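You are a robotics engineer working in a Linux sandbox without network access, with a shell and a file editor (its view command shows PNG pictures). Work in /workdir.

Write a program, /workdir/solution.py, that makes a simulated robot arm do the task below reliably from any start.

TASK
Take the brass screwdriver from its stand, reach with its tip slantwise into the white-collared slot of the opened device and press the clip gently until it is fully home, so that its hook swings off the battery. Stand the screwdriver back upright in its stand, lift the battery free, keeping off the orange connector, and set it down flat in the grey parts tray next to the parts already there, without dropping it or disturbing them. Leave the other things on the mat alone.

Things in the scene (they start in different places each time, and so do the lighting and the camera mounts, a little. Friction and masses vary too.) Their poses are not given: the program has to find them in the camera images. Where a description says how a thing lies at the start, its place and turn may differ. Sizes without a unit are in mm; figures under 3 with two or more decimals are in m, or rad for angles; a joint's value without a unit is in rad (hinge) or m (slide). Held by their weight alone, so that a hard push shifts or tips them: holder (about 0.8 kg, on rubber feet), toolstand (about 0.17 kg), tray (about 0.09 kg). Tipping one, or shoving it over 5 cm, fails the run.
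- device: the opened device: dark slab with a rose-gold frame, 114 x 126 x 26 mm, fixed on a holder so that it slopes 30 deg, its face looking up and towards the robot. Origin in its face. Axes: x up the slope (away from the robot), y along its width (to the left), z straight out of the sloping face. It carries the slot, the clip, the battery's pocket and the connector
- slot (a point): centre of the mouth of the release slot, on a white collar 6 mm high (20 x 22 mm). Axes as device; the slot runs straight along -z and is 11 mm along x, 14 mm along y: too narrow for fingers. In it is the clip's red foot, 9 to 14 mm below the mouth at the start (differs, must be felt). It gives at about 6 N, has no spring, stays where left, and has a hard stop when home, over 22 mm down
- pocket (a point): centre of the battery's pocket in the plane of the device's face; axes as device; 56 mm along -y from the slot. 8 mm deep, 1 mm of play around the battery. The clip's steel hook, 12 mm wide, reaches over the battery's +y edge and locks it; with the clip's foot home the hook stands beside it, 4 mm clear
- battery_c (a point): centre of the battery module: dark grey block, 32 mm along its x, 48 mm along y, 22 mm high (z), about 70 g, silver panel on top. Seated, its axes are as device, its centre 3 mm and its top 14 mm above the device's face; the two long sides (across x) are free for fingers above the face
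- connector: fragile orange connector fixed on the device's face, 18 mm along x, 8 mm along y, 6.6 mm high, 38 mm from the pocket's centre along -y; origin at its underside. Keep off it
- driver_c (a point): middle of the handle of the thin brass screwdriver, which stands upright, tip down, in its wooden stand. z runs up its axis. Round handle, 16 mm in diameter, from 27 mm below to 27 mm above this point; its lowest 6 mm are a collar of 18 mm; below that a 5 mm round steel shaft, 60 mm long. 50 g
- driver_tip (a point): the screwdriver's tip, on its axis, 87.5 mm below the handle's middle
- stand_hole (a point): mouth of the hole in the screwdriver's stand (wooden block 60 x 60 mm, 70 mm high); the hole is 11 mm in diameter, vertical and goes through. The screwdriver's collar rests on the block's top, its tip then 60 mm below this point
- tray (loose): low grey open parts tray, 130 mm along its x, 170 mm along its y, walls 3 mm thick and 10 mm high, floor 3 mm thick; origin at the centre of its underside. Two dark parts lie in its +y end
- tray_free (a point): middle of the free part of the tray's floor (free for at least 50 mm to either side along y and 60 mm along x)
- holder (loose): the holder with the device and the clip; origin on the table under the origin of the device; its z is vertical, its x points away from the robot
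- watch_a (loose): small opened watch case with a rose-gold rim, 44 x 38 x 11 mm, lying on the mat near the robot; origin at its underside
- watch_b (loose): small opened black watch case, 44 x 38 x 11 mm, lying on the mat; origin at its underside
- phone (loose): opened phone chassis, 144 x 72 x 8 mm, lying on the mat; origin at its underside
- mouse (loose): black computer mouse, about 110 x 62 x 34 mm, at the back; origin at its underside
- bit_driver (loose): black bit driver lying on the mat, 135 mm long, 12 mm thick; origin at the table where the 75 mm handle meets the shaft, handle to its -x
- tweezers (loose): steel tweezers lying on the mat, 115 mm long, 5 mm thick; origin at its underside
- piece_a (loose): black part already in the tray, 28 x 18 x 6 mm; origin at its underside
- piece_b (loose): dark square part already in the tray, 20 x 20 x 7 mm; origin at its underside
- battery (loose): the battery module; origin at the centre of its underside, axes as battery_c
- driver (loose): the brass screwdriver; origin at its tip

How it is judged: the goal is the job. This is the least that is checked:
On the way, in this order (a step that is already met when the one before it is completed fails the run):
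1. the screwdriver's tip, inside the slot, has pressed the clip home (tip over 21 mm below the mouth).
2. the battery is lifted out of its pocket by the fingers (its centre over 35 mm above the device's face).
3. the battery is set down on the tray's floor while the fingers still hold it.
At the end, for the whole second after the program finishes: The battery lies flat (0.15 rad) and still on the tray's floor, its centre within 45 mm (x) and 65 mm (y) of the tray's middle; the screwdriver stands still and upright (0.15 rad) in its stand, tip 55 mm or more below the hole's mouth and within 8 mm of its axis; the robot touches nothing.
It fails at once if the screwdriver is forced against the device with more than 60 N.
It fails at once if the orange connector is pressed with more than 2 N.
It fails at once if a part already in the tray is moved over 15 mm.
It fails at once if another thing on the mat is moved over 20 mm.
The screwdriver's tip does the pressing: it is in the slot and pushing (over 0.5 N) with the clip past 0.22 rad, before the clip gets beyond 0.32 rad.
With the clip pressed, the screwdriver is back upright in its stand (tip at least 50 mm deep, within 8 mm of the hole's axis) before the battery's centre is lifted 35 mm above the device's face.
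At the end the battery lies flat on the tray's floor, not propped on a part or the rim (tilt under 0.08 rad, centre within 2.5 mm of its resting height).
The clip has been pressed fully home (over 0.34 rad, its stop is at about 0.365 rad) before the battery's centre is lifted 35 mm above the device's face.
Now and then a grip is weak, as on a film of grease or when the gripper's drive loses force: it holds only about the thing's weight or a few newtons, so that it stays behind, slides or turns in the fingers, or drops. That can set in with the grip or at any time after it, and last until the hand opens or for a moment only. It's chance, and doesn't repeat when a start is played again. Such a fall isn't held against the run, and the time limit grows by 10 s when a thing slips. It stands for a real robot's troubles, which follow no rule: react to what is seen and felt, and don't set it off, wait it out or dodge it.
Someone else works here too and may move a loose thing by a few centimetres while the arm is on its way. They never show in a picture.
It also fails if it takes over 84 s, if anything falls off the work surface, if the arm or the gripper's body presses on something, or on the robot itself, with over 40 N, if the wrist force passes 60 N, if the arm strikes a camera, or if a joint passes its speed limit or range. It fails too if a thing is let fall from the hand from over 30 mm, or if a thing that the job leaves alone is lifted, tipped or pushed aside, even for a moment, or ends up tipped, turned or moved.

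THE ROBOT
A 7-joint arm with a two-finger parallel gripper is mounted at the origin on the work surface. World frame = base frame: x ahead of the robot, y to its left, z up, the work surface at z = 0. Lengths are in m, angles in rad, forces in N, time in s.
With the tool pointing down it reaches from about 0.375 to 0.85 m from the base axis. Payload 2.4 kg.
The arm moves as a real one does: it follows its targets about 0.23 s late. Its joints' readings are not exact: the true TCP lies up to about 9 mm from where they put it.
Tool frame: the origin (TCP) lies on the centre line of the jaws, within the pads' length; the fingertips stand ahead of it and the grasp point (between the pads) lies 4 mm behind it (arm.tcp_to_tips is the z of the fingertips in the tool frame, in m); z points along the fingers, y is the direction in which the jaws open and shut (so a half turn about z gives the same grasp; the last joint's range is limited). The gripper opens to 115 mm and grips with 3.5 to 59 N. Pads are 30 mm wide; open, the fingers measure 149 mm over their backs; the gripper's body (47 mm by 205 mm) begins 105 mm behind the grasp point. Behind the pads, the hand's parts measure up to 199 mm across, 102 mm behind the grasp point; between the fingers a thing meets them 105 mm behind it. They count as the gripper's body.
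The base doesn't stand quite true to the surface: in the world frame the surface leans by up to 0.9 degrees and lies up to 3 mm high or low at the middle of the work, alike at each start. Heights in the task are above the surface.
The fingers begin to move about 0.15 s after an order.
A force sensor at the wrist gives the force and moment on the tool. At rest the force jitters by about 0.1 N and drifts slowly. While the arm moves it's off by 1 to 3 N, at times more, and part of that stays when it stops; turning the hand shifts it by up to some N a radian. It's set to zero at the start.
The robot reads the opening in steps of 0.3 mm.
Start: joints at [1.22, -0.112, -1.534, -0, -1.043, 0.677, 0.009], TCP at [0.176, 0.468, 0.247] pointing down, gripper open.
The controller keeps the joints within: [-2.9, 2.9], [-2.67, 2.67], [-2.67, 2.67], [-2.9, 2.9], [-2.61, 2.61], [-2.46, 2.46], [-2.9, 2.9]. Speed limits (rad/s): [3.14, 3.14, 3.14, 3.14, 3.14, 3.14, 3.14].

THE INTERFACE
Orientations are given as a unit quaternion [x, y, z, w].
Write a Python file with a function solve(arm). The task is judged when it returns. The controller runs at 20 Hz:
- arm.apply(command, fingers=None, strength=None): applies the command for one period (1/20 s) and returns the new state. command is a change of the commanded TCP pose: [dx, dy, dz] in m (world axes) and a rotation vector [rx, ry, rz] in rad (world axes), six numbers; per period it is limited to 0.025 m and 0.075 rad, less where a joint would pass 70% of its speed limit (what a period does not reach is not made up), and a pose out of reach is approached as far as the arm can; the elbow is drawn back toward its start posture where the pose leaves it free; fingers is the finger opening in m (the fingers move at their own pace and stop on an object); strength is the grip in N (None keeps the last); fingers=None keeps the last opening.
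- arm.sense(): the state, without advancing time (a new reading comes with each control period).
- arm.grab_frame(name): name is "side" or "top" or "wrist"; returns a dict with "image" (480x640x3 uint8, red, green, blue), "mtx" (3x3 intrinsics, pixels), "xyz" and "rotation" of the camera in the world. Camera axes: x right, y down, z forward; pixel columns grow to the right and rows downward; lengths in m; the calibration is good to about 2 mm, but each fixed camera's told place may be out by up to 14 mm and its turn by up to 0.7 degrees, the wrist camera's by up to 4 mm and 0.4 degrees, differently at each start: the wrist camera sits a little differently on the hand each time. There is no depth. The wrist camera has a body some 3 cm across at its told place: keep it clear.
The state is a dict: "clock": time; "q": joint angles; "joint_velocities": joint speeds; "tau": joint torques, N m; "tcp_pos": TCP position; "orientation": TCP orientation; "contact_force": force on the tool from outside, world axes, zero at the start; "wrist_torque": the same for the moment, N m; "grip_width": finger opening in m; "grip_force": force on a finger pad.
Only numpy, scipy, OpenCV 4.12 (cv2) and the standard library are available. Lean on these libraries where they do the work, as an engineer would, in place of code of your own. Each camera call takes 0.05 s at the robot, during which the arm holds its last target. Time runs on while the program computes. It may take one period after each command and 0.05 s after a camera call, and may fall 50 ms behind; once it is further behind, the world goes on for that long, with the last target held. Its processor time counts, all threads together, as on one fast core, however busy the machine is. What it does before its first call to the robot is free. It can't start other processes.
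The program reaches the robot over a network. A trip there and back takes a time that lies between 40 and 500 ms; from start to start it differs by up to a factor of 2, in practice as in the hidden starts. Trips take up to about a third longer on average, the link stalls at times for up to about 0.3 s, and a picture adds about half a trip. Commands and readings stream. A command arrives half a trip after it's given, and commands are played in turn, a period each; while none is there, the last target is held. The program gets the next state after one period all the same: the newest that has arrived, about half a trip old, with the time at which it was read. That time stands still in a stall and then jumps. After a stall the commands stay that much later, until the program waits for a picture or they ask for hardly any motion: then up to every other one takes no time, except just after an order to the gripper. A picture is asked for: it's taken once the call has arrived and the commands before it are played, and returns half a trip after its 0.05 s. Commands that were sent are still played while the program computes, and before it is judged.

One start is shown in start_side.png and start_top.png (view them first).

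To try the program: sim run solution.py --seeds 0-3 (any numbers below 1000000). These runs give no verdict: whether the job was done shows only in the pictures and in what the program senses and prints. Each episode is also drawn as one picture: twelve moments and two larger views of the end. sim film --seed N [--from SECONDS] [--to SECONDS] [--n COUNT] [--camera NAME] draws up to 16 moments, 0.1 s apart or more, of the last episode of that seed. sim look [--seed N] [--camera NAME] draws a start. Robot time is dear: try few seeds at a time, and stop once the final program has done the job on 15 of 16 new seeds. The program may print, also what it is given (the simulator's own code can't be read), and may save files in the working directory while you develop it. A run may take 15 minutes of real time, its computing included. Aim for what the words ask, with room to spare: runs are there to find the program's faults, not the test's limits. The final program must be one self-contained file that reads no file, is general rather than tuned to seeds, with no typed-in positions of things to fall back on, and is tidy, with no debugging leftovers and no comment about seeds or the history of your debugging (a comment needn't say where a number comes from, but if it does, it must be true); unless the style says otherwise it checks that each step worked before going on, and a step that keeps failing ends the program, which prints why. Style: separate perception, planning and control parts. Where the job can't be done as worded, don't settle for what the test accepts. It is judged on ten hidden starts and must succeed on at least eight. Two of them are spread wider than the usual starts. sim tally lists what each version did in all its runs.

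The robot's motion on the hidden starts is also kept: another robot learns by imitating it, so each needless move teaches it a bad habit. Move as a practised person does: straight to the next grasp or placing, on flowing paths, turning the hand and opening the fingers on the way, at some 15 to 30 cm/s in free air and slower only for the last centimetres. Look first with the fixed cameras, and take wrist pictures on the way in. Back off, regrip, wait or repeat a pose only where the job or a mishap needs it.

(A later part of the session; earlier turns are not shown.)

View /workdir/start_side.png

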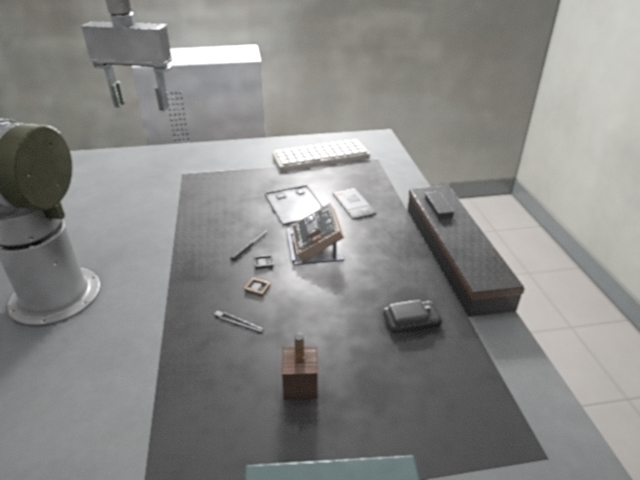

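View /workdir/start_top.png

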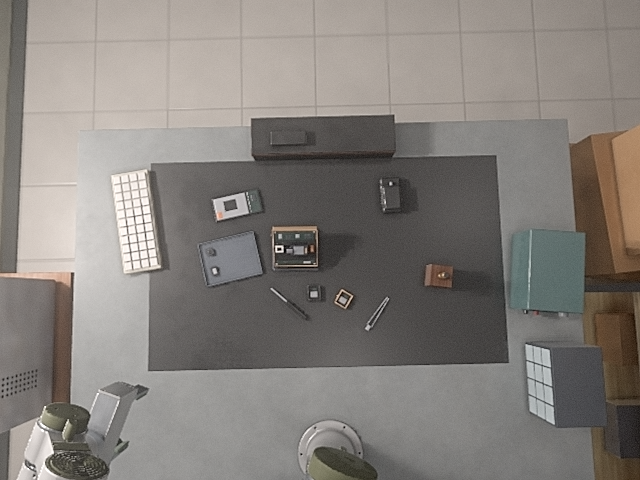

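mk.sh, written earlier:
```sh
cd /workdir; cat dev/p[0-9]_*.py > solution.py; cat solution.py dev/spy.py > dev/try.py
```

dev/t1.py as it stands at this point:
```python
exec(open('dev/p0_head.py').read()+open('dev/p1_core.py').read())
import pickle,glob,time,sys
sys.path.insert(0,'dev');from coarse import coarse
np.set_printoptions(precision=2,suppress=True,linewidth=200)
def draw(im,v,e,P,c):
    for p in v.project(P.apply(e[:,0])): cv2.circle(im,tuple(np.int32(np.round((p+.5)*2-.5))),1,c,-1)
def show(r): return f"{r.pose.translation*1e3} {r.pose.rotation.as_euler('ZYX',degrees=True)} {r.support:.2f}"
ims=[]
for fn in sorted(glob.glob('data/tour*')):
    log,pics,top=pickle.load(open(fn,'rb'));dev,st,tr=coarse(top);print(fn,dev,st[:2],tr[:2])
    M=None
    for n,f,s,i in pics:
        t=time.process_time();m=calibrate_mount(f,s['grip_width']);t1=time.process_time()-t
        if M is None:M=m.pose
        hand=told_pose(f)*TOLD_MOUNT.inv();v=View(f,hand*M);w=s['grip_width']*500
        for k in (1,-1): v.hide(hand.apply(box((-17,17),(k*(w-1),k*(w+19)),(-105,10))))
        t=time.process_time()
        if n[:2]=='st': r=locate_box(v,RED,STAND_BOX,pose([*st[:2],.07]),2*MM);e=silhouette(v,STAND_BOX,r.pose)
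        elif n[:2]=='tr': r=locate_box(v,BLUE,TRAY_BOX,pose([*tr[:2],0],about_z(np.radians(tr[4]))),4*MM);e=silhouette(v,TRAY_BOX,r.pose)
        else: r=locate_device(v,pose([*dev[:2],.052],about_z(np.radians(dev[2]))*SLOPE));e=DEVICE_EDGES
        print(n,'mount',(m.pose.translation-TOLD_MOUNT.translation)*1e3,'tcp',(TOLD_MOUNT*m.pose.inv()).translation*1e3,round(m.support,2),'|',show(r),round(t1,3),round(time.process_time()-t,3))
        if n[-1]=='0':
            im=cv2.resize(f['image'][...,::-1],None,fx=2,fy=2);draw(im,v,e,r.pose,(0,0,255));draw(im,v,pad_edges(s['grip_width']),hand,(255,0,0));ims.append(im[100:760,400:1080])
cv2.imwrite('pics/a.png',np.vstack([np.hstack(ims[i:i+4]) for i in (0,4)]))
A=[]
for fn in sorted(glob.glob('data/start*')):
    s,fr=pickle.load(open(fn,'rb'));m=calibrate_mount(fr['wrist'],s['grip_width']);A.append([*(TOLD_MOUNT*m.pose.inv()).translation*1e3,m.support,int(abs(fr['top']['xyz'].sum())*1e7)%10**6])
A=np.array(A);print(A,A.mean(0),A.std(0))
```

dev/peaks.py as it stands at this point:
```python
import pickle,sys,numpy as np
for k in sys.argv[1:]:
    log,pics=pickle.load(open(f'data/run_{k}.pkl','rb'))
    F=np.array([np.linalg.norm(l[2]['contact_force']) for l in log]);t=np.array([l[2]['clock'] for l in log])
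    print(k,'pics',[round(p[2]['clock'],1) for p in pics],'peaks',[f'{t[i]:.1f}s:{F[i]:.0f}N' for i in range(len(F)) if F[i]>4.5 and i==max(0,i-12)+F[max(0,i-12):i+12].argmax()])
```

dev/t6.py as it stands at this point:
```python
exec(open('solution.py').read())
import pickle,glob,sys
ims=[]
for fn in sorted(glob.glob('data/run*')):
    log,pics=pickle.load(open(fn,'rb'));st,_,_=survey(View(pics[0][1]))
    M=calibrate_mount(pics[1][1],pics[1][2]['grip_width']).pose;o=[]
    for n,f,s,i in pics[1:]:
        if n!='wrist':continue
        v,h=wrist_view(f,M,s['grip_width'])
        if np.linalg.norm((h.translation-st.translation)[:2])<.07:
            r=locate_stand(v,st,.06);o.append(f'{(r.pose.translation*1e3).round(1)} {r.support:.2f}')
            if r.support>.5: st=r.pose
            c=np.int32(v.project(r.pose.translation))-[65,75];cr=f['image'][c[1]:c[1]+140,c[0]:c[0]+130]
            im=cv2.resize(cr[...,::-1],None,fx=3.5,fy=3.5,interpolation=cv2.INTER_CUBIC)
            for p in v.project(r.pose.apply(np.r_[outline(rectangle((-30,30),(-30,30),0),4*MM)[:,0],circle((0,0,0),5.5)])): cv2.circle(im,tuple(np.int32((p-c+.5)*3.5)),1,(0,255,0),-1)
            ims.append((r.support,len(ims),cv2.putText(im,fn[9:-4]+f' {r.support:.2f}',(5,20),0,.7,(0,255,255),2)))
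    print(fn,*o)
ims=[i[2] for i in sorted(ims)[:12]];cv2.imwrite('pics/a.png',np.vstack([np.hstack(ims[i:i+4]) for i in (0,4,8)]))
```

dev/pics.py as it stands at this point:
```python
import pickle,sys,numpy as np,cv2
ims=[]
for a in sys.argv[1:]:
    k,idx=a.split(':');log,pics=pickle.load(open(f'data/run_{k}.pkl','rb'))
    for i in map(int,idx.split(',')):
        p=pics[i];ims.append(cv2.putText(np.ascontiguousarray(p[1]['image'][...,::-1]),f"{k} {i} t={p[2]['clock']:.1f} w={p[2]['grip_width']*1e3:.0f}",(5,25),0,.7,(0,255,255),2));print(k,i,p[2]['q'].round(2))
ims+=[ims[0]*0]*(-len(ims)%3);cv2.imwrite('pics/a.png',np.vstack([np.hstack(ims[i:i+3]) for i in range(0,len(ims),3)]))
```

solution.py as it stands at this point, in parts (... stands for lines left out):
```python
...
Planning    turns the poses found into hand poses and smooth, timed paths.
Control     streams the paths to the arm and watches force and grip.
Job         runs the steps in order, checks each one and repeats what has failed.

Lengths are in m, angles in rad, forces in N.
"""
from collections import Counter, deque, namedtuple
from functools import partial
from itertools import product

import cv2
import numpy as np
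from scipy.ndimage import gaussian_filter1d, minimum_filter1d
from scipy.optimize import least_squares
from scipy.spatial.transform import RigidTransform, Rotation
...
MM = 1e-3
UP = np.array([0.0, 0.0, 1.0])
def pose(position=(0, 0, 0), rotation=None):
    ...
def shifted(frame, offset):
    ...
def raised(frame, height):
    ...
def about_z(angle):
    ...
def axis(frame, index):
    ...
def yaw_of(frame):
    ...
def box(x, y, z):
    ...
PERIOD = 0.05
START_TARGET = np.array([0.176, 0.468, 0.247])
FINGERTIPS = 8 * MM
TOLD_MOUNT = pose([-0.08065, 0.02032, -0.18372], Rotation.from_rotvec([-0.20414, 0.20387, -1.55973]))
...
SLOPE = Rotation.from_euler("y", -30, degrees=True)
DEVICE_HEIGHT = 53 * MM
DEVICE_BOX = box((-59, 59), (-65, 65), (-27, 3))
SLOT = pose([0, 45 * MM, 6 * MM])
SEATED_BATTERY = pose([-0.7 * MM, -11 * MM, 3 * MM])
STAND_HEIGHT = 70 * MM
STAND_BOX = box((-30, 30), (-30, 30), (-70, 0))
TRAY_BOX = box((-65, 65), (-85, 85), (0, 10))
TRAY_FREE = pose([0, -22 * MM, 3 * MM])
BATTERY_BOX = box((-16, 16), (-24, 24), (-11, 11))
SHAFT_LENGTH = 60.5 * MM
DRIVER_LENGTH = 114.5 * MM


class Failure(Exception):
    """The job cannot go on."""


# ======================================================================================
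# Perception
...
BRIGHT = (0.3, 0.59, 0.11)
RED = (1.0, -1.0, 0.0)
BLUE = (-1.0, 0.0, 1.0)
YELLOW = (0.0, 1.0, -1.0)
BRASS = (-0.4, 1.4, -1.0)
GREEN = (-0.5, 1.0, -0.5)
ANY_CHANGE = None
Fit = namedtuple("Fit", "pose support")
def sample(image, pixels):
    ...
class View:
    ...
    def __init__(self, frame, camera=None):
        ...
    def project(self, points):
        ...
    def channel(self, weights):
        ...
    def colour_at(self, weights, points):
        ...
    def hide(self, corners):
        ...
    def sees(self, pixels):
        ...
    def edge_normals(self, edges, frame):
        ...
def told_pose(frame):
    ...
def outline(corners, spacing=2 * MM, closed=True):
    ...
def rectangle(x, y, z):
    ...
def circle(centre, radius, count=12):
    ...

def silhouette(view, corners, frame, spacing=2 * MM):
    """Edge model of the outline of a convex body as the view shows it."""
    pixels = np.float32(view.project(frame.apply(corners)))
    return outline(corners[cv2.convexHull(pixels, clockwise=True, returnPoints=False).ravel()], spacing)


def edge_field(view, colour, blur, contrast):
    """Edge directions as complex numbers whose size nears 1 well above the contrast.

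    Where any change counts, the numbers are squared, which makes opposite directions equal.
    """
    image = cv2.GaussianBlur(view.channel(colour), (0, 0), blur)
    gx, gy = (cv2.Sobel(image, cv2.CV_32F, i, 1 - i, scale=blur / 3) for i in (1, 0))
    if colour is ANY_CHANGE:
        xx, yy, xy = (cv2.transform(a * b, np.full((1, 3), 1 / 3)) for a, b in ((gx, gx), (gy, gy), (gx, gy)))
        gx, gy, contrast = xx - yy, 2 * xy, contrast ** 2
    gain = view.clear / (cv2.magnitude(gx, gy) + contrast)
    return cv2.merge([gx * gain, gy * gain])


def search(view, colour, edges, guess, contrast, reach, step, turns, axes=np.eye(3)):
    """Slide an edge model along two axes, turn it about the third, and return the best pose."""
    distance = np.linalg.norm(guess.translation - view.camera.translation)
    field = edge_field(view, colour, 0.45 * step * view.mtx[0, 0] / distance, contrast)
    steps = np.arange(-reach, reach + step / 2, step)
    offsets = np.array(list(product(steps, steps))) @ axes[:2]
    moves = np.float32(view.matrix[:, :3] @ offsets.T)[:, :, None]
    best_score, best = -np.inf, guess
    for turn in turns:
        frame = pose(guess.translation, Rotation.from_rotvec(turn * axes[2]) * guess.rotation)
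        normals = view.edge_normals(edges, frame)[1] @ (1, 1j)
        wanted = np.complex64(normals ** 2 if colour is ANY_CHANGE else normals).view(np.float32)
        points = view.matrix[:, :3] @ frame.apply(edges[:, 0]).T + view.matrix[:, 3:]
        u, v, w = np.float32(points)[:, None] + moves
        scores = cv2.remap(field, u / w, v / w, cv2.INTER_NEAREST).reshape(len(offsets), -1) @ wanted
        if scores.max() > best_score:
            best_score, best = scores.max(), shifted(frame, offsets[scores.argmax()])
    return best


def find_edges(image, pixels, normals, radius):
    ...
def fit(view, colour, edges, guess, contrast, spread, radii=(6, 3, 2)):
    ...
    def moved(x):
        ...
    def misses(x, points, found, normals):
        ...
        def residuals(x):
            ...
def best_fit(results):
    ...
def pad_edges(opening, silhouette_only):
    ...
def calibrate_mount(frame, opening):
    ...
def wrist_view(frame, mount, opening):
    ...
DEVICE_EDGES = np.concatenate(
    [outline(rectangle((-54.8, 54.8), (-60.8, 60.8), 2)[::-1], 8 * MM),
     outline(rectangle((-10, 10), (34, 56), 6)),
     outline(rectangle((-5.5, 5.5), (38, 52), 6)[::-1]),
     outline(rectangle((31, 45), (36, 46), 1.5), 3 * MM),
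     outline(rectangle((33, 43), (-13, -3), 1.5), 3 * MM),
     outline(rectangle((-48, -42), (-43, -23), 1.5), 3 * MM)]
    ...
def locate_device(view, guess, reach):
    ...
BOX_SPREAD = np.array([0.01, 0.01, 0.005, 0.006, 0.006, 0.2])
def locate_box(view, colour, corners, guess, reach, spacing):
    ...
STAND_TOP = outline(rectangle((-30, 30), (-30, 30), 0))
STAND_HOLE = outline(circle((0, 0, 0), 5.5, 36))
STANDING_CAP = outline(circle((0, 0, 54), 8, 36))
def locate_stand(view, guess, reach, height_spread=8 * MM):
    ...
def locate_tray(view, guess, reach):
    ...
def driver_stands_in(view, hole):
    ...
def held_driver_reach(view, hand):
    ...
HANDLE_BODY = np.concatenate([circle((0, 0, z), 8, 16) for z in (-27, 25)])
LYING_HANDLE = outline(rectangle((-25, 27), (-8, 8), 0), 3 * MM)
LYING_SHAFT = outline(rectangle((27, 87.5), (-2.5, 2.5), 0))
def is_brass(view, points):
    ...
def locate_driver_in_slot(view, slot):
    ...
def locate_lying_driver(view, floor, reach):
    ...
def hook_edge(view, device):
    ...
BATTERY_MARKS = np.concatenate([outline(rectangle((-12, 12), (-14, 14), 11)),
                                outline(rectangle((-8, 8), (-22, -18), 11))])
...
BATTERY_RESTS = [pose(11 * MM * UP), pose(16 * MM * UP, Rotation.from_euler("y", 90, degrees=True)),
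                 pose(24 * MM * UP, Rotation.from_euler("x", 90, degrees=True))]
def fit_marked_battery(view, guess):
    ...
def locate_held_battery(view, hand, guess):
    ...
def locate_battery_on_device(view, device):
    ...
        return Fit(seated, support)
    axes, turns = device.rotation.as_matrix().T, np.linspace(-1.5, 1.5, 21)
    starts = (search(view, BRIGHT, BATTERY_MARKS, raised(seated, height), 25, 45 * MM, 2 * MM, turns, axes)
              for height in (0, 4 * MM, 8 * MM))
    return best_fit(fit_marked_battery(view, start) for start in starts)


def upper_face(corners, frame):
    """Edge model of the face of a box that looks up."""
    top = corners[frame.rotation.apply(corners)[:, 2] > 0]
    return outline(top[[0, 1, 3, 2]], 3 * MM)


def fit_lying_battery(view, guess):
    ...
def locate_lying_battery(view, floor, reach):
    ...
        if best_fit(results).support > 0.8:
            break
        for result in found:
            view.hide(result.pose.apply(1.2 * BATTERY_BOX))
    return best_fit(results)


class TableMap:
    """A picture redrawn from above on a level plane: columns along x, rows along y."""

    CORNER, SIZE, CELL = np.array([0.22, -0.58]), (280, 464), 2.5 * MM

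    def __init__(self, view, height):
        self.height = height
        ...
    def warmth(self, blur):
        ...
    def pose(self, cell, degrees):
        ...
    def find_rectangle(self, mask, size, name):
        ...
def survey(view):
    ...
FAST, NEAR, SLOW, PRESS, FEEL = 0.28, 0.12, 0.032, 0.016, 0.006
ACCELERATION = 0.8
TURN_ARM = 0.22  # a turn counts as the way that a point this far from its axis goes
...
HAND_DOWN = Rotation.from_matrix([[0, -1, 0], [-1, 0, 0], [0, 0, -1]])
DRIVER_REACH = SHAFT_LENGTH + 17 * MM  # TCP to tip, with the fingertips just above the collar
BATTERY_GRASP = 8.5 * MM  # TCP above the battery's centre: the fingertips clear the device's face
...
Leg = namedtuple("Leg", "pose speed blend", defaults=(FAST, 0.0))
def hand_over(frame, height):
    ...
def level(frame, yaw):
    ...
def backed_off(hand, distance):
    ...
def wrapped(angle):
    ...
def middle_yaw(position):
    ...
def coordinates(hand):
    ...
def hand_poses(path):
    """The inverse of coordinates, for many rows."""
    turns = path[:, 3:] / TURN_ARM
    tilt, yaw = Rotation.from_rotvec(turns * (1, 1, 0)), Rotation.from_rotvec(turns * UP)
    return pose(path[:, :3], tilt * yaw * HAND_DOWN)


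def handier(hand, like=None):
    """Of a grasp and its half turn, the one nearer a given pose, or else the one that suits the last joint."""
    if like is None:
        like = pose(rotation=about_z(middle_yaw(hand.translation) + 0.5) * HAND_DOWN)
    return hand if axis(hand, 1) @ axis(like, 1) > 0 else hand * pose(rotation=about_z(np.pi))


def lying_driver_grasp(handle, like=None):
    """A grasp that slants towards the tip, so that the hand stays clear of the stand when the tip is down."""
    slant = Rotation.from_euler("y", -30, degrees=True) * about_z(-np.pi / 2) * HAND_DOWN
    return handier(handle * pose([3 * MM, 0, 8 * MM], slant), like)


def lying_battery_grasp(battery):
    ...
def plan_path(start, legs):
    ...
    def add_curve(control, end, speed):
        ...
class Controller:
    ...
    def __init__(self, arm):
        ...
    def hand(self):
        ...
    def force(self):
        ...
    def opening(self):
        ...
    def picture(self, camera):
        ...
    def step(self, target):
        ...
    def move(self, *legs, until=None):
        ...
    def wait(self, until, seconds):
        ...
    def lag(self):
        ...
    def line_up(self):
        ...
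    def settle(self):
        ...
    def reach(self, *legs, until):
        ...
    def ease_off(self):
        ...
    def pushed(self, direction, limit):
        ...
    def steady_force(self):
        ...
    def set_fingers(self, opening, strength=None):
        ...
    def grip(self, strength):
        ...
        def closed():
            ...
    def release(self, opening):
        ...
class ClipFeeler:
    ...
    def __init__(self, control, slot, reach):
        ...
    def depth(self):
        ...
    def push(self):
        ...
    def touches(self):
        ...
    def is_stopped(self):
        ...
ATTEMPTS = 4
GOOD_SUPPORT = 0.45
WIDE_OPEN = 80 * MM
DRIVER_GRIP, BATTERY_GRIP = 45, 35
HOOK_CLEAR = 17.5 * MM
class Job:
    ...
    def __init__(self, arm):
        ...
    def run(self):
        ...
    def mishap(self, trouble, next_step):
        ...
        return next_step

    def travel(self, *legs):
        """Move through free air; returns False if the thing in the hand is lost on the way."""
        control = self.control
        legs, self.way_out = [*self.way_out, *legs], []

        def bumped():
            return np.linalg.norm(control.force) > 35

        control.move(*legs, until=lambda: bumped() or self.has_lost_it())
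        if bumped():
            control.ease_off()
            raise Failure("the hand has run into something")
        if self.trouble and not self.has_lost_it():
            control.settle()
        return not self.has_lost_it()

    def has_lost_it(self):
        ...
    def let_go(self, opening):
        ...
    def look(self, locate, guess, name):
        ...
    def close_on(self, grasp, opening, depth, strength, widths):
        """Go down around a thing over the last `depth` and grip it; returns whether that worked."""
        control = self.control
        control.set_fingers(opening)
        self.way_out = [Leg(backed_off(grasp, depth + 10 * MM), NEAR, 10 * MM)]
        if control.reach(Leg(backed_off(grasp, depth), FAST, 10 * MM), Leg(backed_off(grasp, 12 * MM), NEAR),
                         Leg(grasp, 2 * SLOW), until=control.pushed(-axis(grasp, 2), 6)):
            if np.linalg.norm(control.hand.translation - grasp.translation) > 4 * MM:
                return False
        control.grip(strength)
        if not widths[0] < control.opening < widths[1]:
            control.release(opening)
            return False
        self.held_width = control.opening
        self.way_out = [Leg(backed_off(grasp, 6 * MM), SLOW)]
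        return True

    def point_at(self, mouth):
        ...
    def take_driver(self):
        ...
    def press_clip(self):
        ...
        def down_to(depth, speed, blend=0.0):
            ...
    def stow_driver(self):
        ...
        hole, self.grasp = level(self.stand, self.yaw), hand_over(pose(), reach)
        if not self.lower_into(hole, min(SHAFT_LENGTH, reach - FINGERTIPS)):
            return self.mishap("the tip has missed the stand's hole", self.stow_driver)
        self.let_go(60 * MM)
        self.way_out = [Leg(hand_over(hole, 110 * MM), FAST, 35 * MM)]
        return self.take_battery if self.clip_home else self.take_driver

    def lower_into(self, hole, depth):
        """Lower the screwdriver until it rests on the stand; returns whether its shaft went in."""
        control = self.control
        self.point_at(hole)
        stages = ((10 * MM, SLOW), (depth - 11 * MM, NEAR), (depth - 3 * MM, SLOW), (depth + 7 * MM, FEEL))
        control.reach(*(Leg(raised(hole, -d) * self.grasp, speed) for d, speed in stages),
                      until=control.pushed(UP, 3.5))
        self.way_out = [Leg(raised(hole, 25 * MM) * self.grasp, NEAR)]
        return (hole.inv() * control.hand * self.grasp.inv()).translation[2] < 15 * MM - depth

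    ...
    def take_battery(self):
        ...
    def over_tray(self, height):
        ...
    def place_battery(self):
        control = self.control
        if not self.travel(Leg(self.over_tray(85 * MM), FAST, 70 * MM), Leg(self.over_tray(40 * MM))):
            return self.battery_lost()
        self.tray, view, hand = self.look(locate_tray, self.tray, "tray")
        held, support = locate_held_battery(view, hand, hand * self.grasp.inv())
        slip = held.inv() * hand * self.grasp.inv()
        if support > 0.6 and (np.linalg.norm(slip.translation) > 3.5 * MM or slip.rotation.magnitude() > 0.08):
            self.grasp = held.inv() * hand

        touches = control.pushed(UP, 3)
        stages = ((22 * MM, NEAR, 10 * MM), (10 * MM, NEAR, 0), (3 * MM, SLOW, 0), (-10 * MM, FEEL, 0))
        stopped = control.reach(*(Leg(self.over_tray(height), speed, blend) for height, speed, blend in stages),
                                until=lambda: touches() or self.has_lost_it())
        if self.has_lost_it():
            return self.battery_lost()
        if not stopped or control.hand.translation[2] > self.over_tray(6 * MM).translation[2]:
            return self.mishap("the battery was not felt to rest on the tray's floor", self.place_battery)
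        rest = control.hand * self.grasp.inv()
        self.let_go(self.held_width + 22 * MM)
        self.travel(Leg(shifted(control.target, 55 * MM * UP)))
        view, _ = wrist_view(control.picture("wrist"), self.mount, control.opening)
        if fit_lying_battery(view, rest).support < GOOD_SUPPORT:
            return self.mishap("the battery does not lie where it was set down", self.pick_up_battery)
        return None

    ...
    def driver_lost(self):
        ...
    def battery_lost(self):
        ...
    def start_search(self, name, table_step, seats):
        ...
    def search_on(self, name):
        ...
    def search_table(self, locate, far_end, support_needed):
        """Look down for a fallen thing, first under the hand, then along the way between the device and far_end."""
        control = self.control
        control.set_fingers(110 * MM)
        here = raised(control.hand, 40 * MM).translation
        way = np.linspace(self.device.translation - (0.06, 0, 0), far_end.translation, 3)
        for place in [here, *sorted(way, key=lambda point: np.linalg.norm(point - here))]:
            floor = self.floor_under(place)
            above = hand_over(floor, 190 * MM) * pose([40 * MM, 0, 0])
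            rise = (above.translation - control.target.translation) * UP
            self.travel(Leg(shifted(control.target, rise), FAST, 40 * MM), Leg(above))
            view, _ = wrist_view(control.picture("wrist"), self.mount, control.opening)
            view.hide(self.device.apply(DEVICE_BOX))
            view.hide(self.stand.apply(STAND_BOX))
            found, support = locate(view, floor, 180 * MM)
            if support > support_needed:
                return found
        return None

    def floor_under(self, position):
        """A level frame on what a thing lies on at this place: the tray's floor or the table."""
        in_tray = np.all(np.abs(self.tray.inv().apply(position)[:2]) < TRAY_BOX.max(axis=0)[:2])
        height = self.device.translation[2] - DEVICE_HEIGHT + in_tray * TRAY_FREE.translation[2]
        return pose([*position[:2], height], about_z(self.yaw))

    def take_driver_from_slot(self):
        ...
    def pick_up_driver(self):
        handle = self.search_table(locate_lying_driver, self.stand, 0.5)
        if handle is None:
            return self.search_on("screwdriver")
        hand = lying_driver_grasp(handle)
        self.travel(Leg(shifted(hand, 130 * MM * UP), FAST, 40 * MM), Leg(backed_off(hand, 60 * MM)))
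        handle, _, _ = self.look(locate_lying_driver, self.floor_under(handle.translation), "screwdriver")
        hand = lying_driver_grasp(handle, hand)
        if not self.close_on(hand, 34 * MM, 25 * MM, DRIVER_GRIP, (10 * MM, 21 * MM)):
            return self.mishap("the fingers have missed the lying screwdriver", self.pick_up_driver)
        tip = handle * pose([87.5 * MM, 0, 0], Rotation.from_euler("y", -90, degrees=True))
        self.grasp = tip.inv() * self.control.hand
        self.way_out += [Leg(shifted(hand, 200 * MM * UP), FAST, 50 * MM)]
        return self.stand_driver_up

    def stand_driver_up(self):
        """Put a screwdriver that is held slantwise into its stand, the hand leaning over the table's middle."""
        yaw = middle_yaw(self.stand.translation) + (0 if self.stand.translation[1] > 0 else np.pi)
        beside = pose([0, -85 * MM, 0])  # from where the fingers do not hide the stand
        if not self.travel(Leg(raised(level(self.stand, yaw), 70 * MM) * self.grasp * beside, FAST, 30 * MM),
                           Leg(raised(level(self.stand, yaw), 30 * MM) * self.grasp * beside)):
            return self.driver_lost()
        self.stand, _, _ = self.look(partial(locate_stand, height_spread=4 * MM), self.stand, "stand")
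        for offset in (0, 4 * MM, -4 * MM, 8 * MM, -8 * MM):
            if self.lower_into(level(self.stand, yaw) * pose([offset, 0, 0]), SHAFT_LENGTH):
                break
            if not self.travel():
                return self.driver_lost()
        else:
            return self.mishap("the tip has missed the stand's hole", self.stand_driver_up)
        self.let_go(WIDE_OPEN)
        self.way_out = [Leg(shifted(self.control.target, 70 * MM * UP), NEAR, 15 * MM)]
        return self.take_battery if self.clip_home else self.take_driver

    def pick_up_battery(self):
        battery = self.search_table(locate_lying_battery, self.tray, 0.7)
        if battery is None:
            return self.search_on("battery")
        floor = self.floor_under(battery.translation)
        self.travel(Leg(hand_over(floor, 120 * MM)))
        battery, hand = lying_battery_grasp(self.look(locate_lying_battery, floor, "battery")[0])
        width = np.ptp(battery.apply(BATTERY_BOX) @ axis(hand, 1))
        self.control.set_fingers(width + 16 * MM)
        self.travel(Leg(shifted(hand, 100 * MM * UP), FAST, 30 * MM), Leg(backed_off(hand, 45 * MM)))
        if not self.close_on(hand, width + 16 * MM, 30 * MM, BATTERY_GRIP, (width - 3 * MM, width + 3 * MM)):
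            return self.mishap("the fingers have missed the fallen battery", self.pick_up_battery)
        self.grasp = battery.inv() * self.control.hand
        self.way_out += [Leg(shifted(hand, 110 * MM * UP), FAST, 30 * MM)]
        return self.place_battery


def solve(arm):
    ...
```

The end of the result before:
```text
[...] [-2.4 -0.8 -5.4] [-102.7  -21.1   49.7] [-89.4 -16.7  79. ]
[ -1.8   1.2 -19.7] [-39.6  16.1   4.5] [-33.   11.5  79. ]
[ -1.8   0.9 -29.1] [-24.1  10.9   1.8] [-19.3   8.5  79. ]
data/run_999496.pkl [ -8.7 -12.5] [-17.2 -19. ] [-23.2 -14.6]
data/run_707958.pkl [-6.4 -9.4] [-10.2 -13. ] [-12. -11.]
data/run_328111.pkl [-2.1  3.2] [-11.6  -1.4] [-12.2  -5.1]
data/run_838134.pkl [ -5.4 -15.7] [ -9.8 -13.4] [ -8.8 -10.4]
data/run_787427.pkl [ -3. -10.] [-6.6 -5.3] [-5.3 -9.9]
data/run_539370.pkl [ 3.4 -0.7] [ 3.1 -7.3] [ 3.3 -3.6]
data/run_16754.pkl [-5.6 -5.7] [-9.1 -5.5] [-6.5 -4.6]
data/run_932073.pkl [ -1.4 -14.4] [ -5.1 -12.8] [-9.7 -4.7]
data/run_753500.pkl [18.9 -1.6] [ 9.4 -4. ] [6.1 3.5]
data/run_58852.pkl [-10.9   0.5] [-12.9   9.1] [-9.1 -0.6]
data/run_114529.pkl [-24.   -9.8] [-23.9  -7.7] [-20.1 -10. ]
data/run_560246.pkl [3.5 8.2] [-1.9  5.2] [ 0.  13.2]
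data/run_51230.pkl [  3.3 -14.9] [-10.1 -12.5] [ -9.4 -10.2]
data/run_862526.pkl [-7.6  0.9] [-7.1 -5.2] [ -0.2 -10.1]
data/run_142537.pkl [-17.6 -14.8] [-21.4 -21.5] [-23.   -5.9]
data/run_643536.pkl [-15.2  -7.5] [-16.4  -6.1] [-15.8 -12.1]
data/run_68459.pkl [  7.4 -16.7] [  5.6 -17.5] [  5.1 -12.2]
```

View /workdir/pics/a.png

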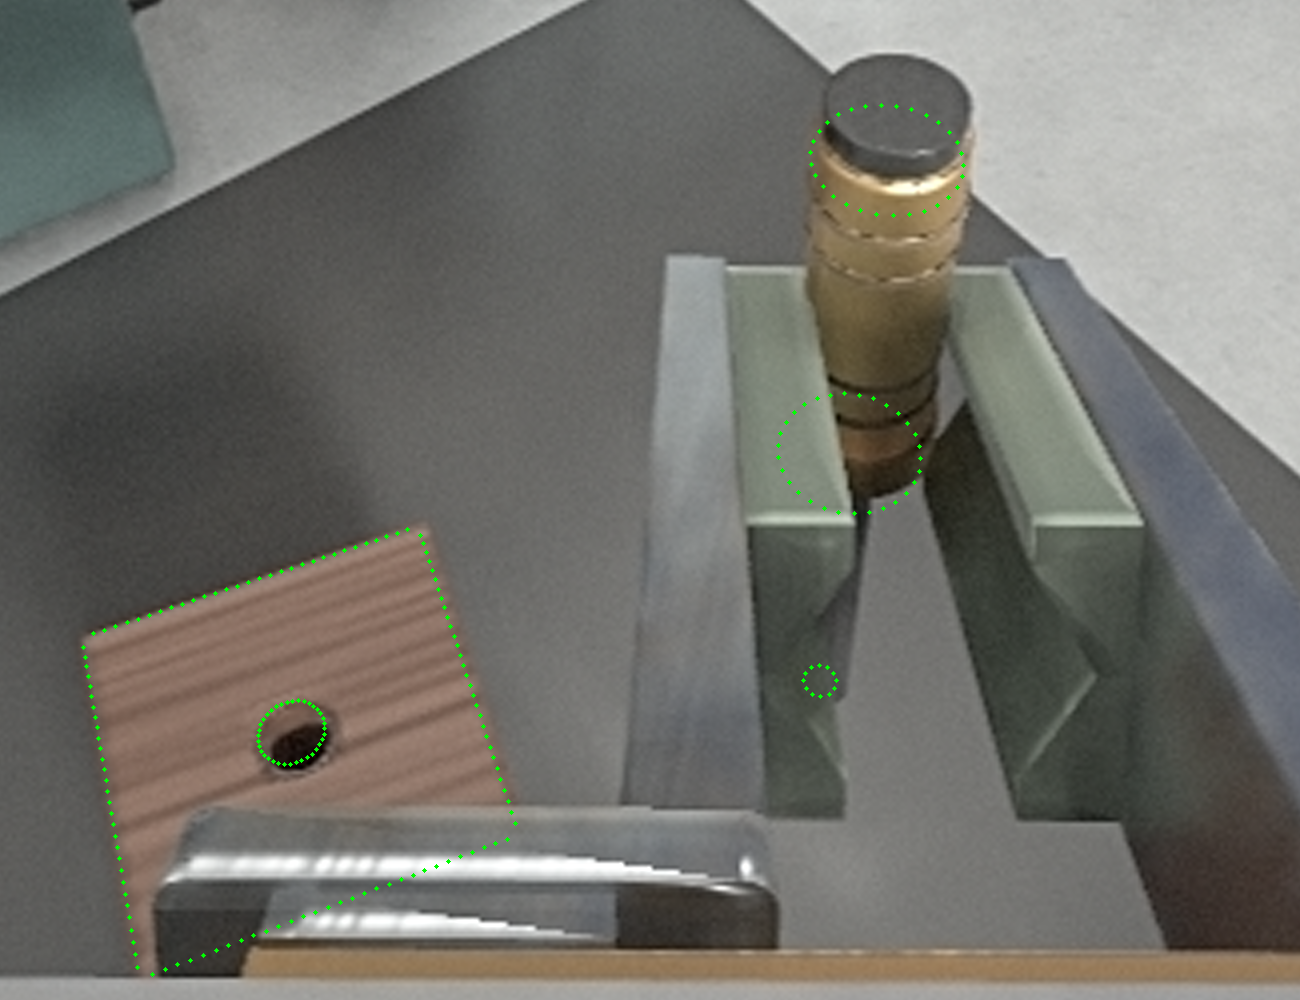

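```bash
cd /workdir; python3 - <<'E'
s=open('dev/p2_things.py').read()
a=s.index("def upper_face");b=s.index("class TableMap")
s=s[:a]+'''def upper_face(battery):
    """Corners, in order, of the battery's face that looks up."""
    return BATTERY_BOX[battery.rotation.apply(BATTERY_BOX)[:, 2] > 0][[0, 1, 3, 2]]


def lying_battery_edges(view, battery):
    return np.concatenate([outline(upper_face(battery), 3 * MM), silhouette(view, BATTERY_BOX, battery, 3 * MM)])


def fit_lying_battery(view, guess):
    spread = np.abs(guess.rotation.as_matrix().T) @ (3 * MM, 3 * MM, 0.7 * MM)
    return fit(view, ANY_CHANGE, lying_battery_edges(view, guess), guess, 12, np.r_[spread, [0.04] * 3], (4, 2))


def has_plain_grey_top(view, battery):
    face = upper_face(battery)
    rings = [outline(face.mean(axis=0) + share * (face - face.mean(axis=0)))[:, 0] for share in (0.2, 0.45, 0.7)]
    points = battery.apply(np.concatenate(rings))[None]
    low, high = np.percentile(view.colour_at(BRIGHT, points), (5, 95))
    return high < 1.5 * low and np.abs(view.colour_at(RED, points)).mean() < 8


def locate_lying_battery(view, floor, reach):
    """Pose of a battery that lies on a level floor, with its marks or a plain face up."""
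    turns = np.linspace(0, 2 * np.pi, 36, endpoint=False)
    rough = search(view, BRIGHT, BATTERY_MARKS[::2], floor * BATTERY_RESTS[0], 25, reach, 2.5 * MM, turns)
    marked = fit_marked_battery(view, rough)
    label = marked.pose.apply(rectangle((-5, 5), (-20.5, -19.5), 11))
    if marked.support > 0.7 and view.colour_at(BLUE, label[None]).max() < -12:
        return marked

    results = [Fit(floor, 0.0)]
    for _ in range(3):
        places = [search(view, ANY_CHANGE, outline(upper_face(rest), 5 * MM), floor * rest, 10, reach, 2.5 * MM,
                         turns[:18]) * rest.inv() for rest in BATTERY_RESTS]
        for place, rest, turn in product(places, BATTERY_RESTS, (0, np.pi / 2)):
            rough = place * pose(rotation=about_z(turn)) * rest
            rough = search(view, ANY_CHANGE, lying_battery_edges(view, rough), rough, 10, 14 * MM, 1.2 * MM,
                           (-0.1, 0, 0.1))
            if has_plain_grey_top(view, rough):
                results.append(fit_lying_battery(view, rough))
        if best_fit(results).support > 0.75:
            break
        for place in places:
            view.hide(place.apply(box((-25, 25), (-25, 25), (0, 25))))
    return best_fit(results)


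'''+s[b:]
open('dev/p2_things.py','w').write(s)

s=open('dev/p1_core.py').read()
s=s.replace("""    field = edge_field(view, colour, 0.45 * step * view.mtx[0, 0] / distance, contrast)
""","""    blur = round(0.45 * step * view.mtx[0, 0] / distance, 1)
    field = edge_field(view, colour, blur, contrast) * view.clear[..., None]
""").replace("gain = view.clear / (","gain = 1 / (").replace("def edge_field","@lru_cache(maxsize=4)\ndef edge_field")
open('dev/p1_core.py','w').write(s)

s=open('dev/p5_job.py').read()
s=s.replace('''        def bumped():
            return np.linalg.norm(control.force) > 35
''','''        free_from = control.state["clock"] + 0.7  # until then the last contact may still be felt

        def bumped():
            return control.state["clock"] > free_from and np.linalg.norm(control.force) > 20
''').replace("[*self.way_out, *legs], []\n\n","[*self.way_out, *legs], []\n")
s=s.replace("def lower_into(self, hole, depth):","def lower_into(self, hole, depth, entry_speed=SLOW):").replace("stages = ((10 * MM, SLOW),","stages = ((13 * MM, entry_speed),")
s=s.replace("pose([offset, 0, 0]), SHAFT_LENGTH)","pose([offset, 0, 0]), SHAFT_LENGTH, PRESS)")
s=s.replace("""        hand = lying_driver_grasp(handle)
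        self.travel(Leg(shifted(hand, 130 * MM * UP), FAST, 40 * MM), Leg(backed_off(hand, 60 * MM)))
        handle, _, _ = self.look(locate_lying_driver, self.floor_under(handle.translation), "screwdriver")
        hand = lying_driver_grasp(handle, hand)
""","""        hand = lying_driver_grasp(handle)
        self.control.set_fingers(34 * MM)
        self.travel(Leg(shifted(hand, 110 * MM * UP), FAST, 30 * MM), Leg(backed_off(hand, 35 * MM)))
""")
s=s.replace("""self.search_table(locate_lying_driver, self.stand, 0.5)""","""self.search_table(locate_lying_driver, self.stand, 0.55)""")
s=s.replace("""        floor = self.floor_under(battery.translation)
        self.travel(Leg(hand_over(floor, 120 * MM)))
        battery, hand = lying_battery_grasp(self.look(locate_lying_battery, floor, "battery")[0])
""","""        battery, hand = lying_battery_grasp(battery)
""")
a=s.index("        for place in [here");b=s.index("    def floor_under")
s=s[:a]+'''        way = sorted(way, key=lambda point: np.linalg.norm(point - here))
        for place in [here] + [point for point in way if np.linalg.norm((point - here)[:2]) > 60 * MM]:
            for height, reach in ((190 * MM, 180 * MM), (145 * MM, 30 * MM)):
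                floor = self.floor_under(place)
                above = hand_over(floor, height) * pose([50 * MM, 0, 0])
                rise = max(0, (above.translation - control.target.translation)[2]) * UP
                self.travel(Leg(shifted(control.target, rise), FAST, 40 * MM), Leg(above))
                view, _ = wrist_view(control.picture("wrist"), self.mount, control.opening)
                view.hide(self.device.apply(DEVICE_BOX))
                view.hide(self.stand.apply(STAND_BOX))
                found, support = locate(view, floor, reach)
                if support < support_needed:
                    break
                place = found.translation
            else:
                return found
        return None

'''+s[b:]
s=s.replace("""pose([87.5 * MM, 0, 0], Rotation.from_euler("y", -90, degrees=True))""","""LYING_TIP""")
s=s.replace("""        if control.reach(Leg(backed_off(grasp, depth), FAST, 10 * MM), Leg(backed_off(grasp, 12 * MM), NEAR),
                         Leg(grasp, 2 * SLOW), until""","""        speed = SLOW if self.trouble else NEAR
        if control.reach(Leg(backed_off(grasp, depth), FAST, 10 * MM), Leg(backed_off(grasp, 12 * MM), speed),
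                         Leg(grasp, speed / 2), until""")
s=s.replace("""        held, support = locate_held""","""        if self.has_lost_it():
            return self.battery_lost()
        held, support = locate_held""")
open('dev/p5_job.py','w').write(s)
s=open('dev/p3_plan.py').read()
a=s.index("def handier");b=s.index("def lying_driver_grasp")
s=s[:a]+'''def handier(hand):
    """Of a grasp and its half turn, the one that keeps the last joint away from its limits."""
    easy = (about_z(middle_yaw(hand.translation) + 0.5) * HAND_DOWN).apply((0, 1, 0))
    return hand if axis(hand, 1) @ easy > 0 else hand * pose(rotation=about_z(np.pi))


'''+s[b:].replace(", like=None","").replace(", like)",")")
open('dev/p3_plan.py','w').write(s)
s=open('dev/p0_head.py').read()
s=s.replace("import partial","import lru_cache, partial").replace("DRIVER_LENGTH = 114.5 * MM\n",'DRIVER_LENGTH = 114.5 * MM\nLYING_TIP = pose([87.5 * MM, 0, 2 * MM], Rotation.from_euler("y", -91.2, degrees=True))  # the collar lifts it\n')
open('dev/p0_head.py','w').write(s)
E
sh dev/mk.sh; cat > dev/t7.py <<'E'
exec(open('solution.py').read())
import pickle,sys,time
ims=[]
for k in sys.argv[1:]:
    log,pics=pickle.load(open(f'data/run_{k}.pkl','rb'));M=calibrate_mount(pics[1][1],pics[1][2]['grip_width']).pose
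    S=survey(View(pics[0][1]));D=locate_device(wrist_view(pics[2][1],M,.015)[0],S[1],.06).pose
    for n,f,s,i in [p for p in pics[2:] if p[2]['grip_width']>.1][:4]:
        v,h=wrist_view(f,M,.11);v.hide(D.apply(DEVICE_BOX));t=time.process_time()
        r=locate_lying_battery(v,pose([*h.apply([-.04,0,0])[:2],D.translation[2]-.052]),.18);print(k,(r.pose.translation*1e3).round(1),round(r.support,2),round(time.process_time()-t,2))
        im=np.ascontiguousarray(f['image'][...,::-1])
        if r.support>0:
            for p in v.project(r.pose.apply(lying_battery_edges(v,r.pose)[:,0])): cv2.circle(im,tuple(np.int32(p.round())),1,(0,0,255),-1)
        ims.append(cv2.putText(im,f'{r.support:.2f}',(5,25),0,.8,(0,255,255),2))
ims+=[ims[0]*0]*(-len(ims)%3);cv2.imwrite('pics/a.png',np.vstack([np.hstack(ims[i:i+3]) for i in range(0,len(ims),3)]))
E
OMP_NUM_THREADS=1 python3 dev/t7.py f862526 f328111 f62986
```

```text
f862526 [534.2 143.7  11. ] 0.8 1.31
f862526 [534.5 146.2  10.6] 0.88 1.26
f862526 [537.8 148.2  19.4] 0.8 1.16
f862526 [534.6 143.5  10.4] 0.81 1.48
f328111 [ 416.4 -179.9    7.4] 0.92 0.42
f328111 [ 416.2 -179.8    7.8] 0.9 0.5
f328111 [ 414.1 -181.9    8.3] 0.93 0.58
f328111 [ 412.8 -179.8    6.9] 0.83 0.55
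f62986 [ 686.4 -221.9   10.8] 0.62 2.9
f62986 [ 686.4 -221.8   10.6] 0.6 2.74
f62986 [ 705.  -194.2   18.8] 0.46 2.82
f62986 [446.4 -78.7  -5.2] 0.0 2.83
```

View /workdir/pics/a.png

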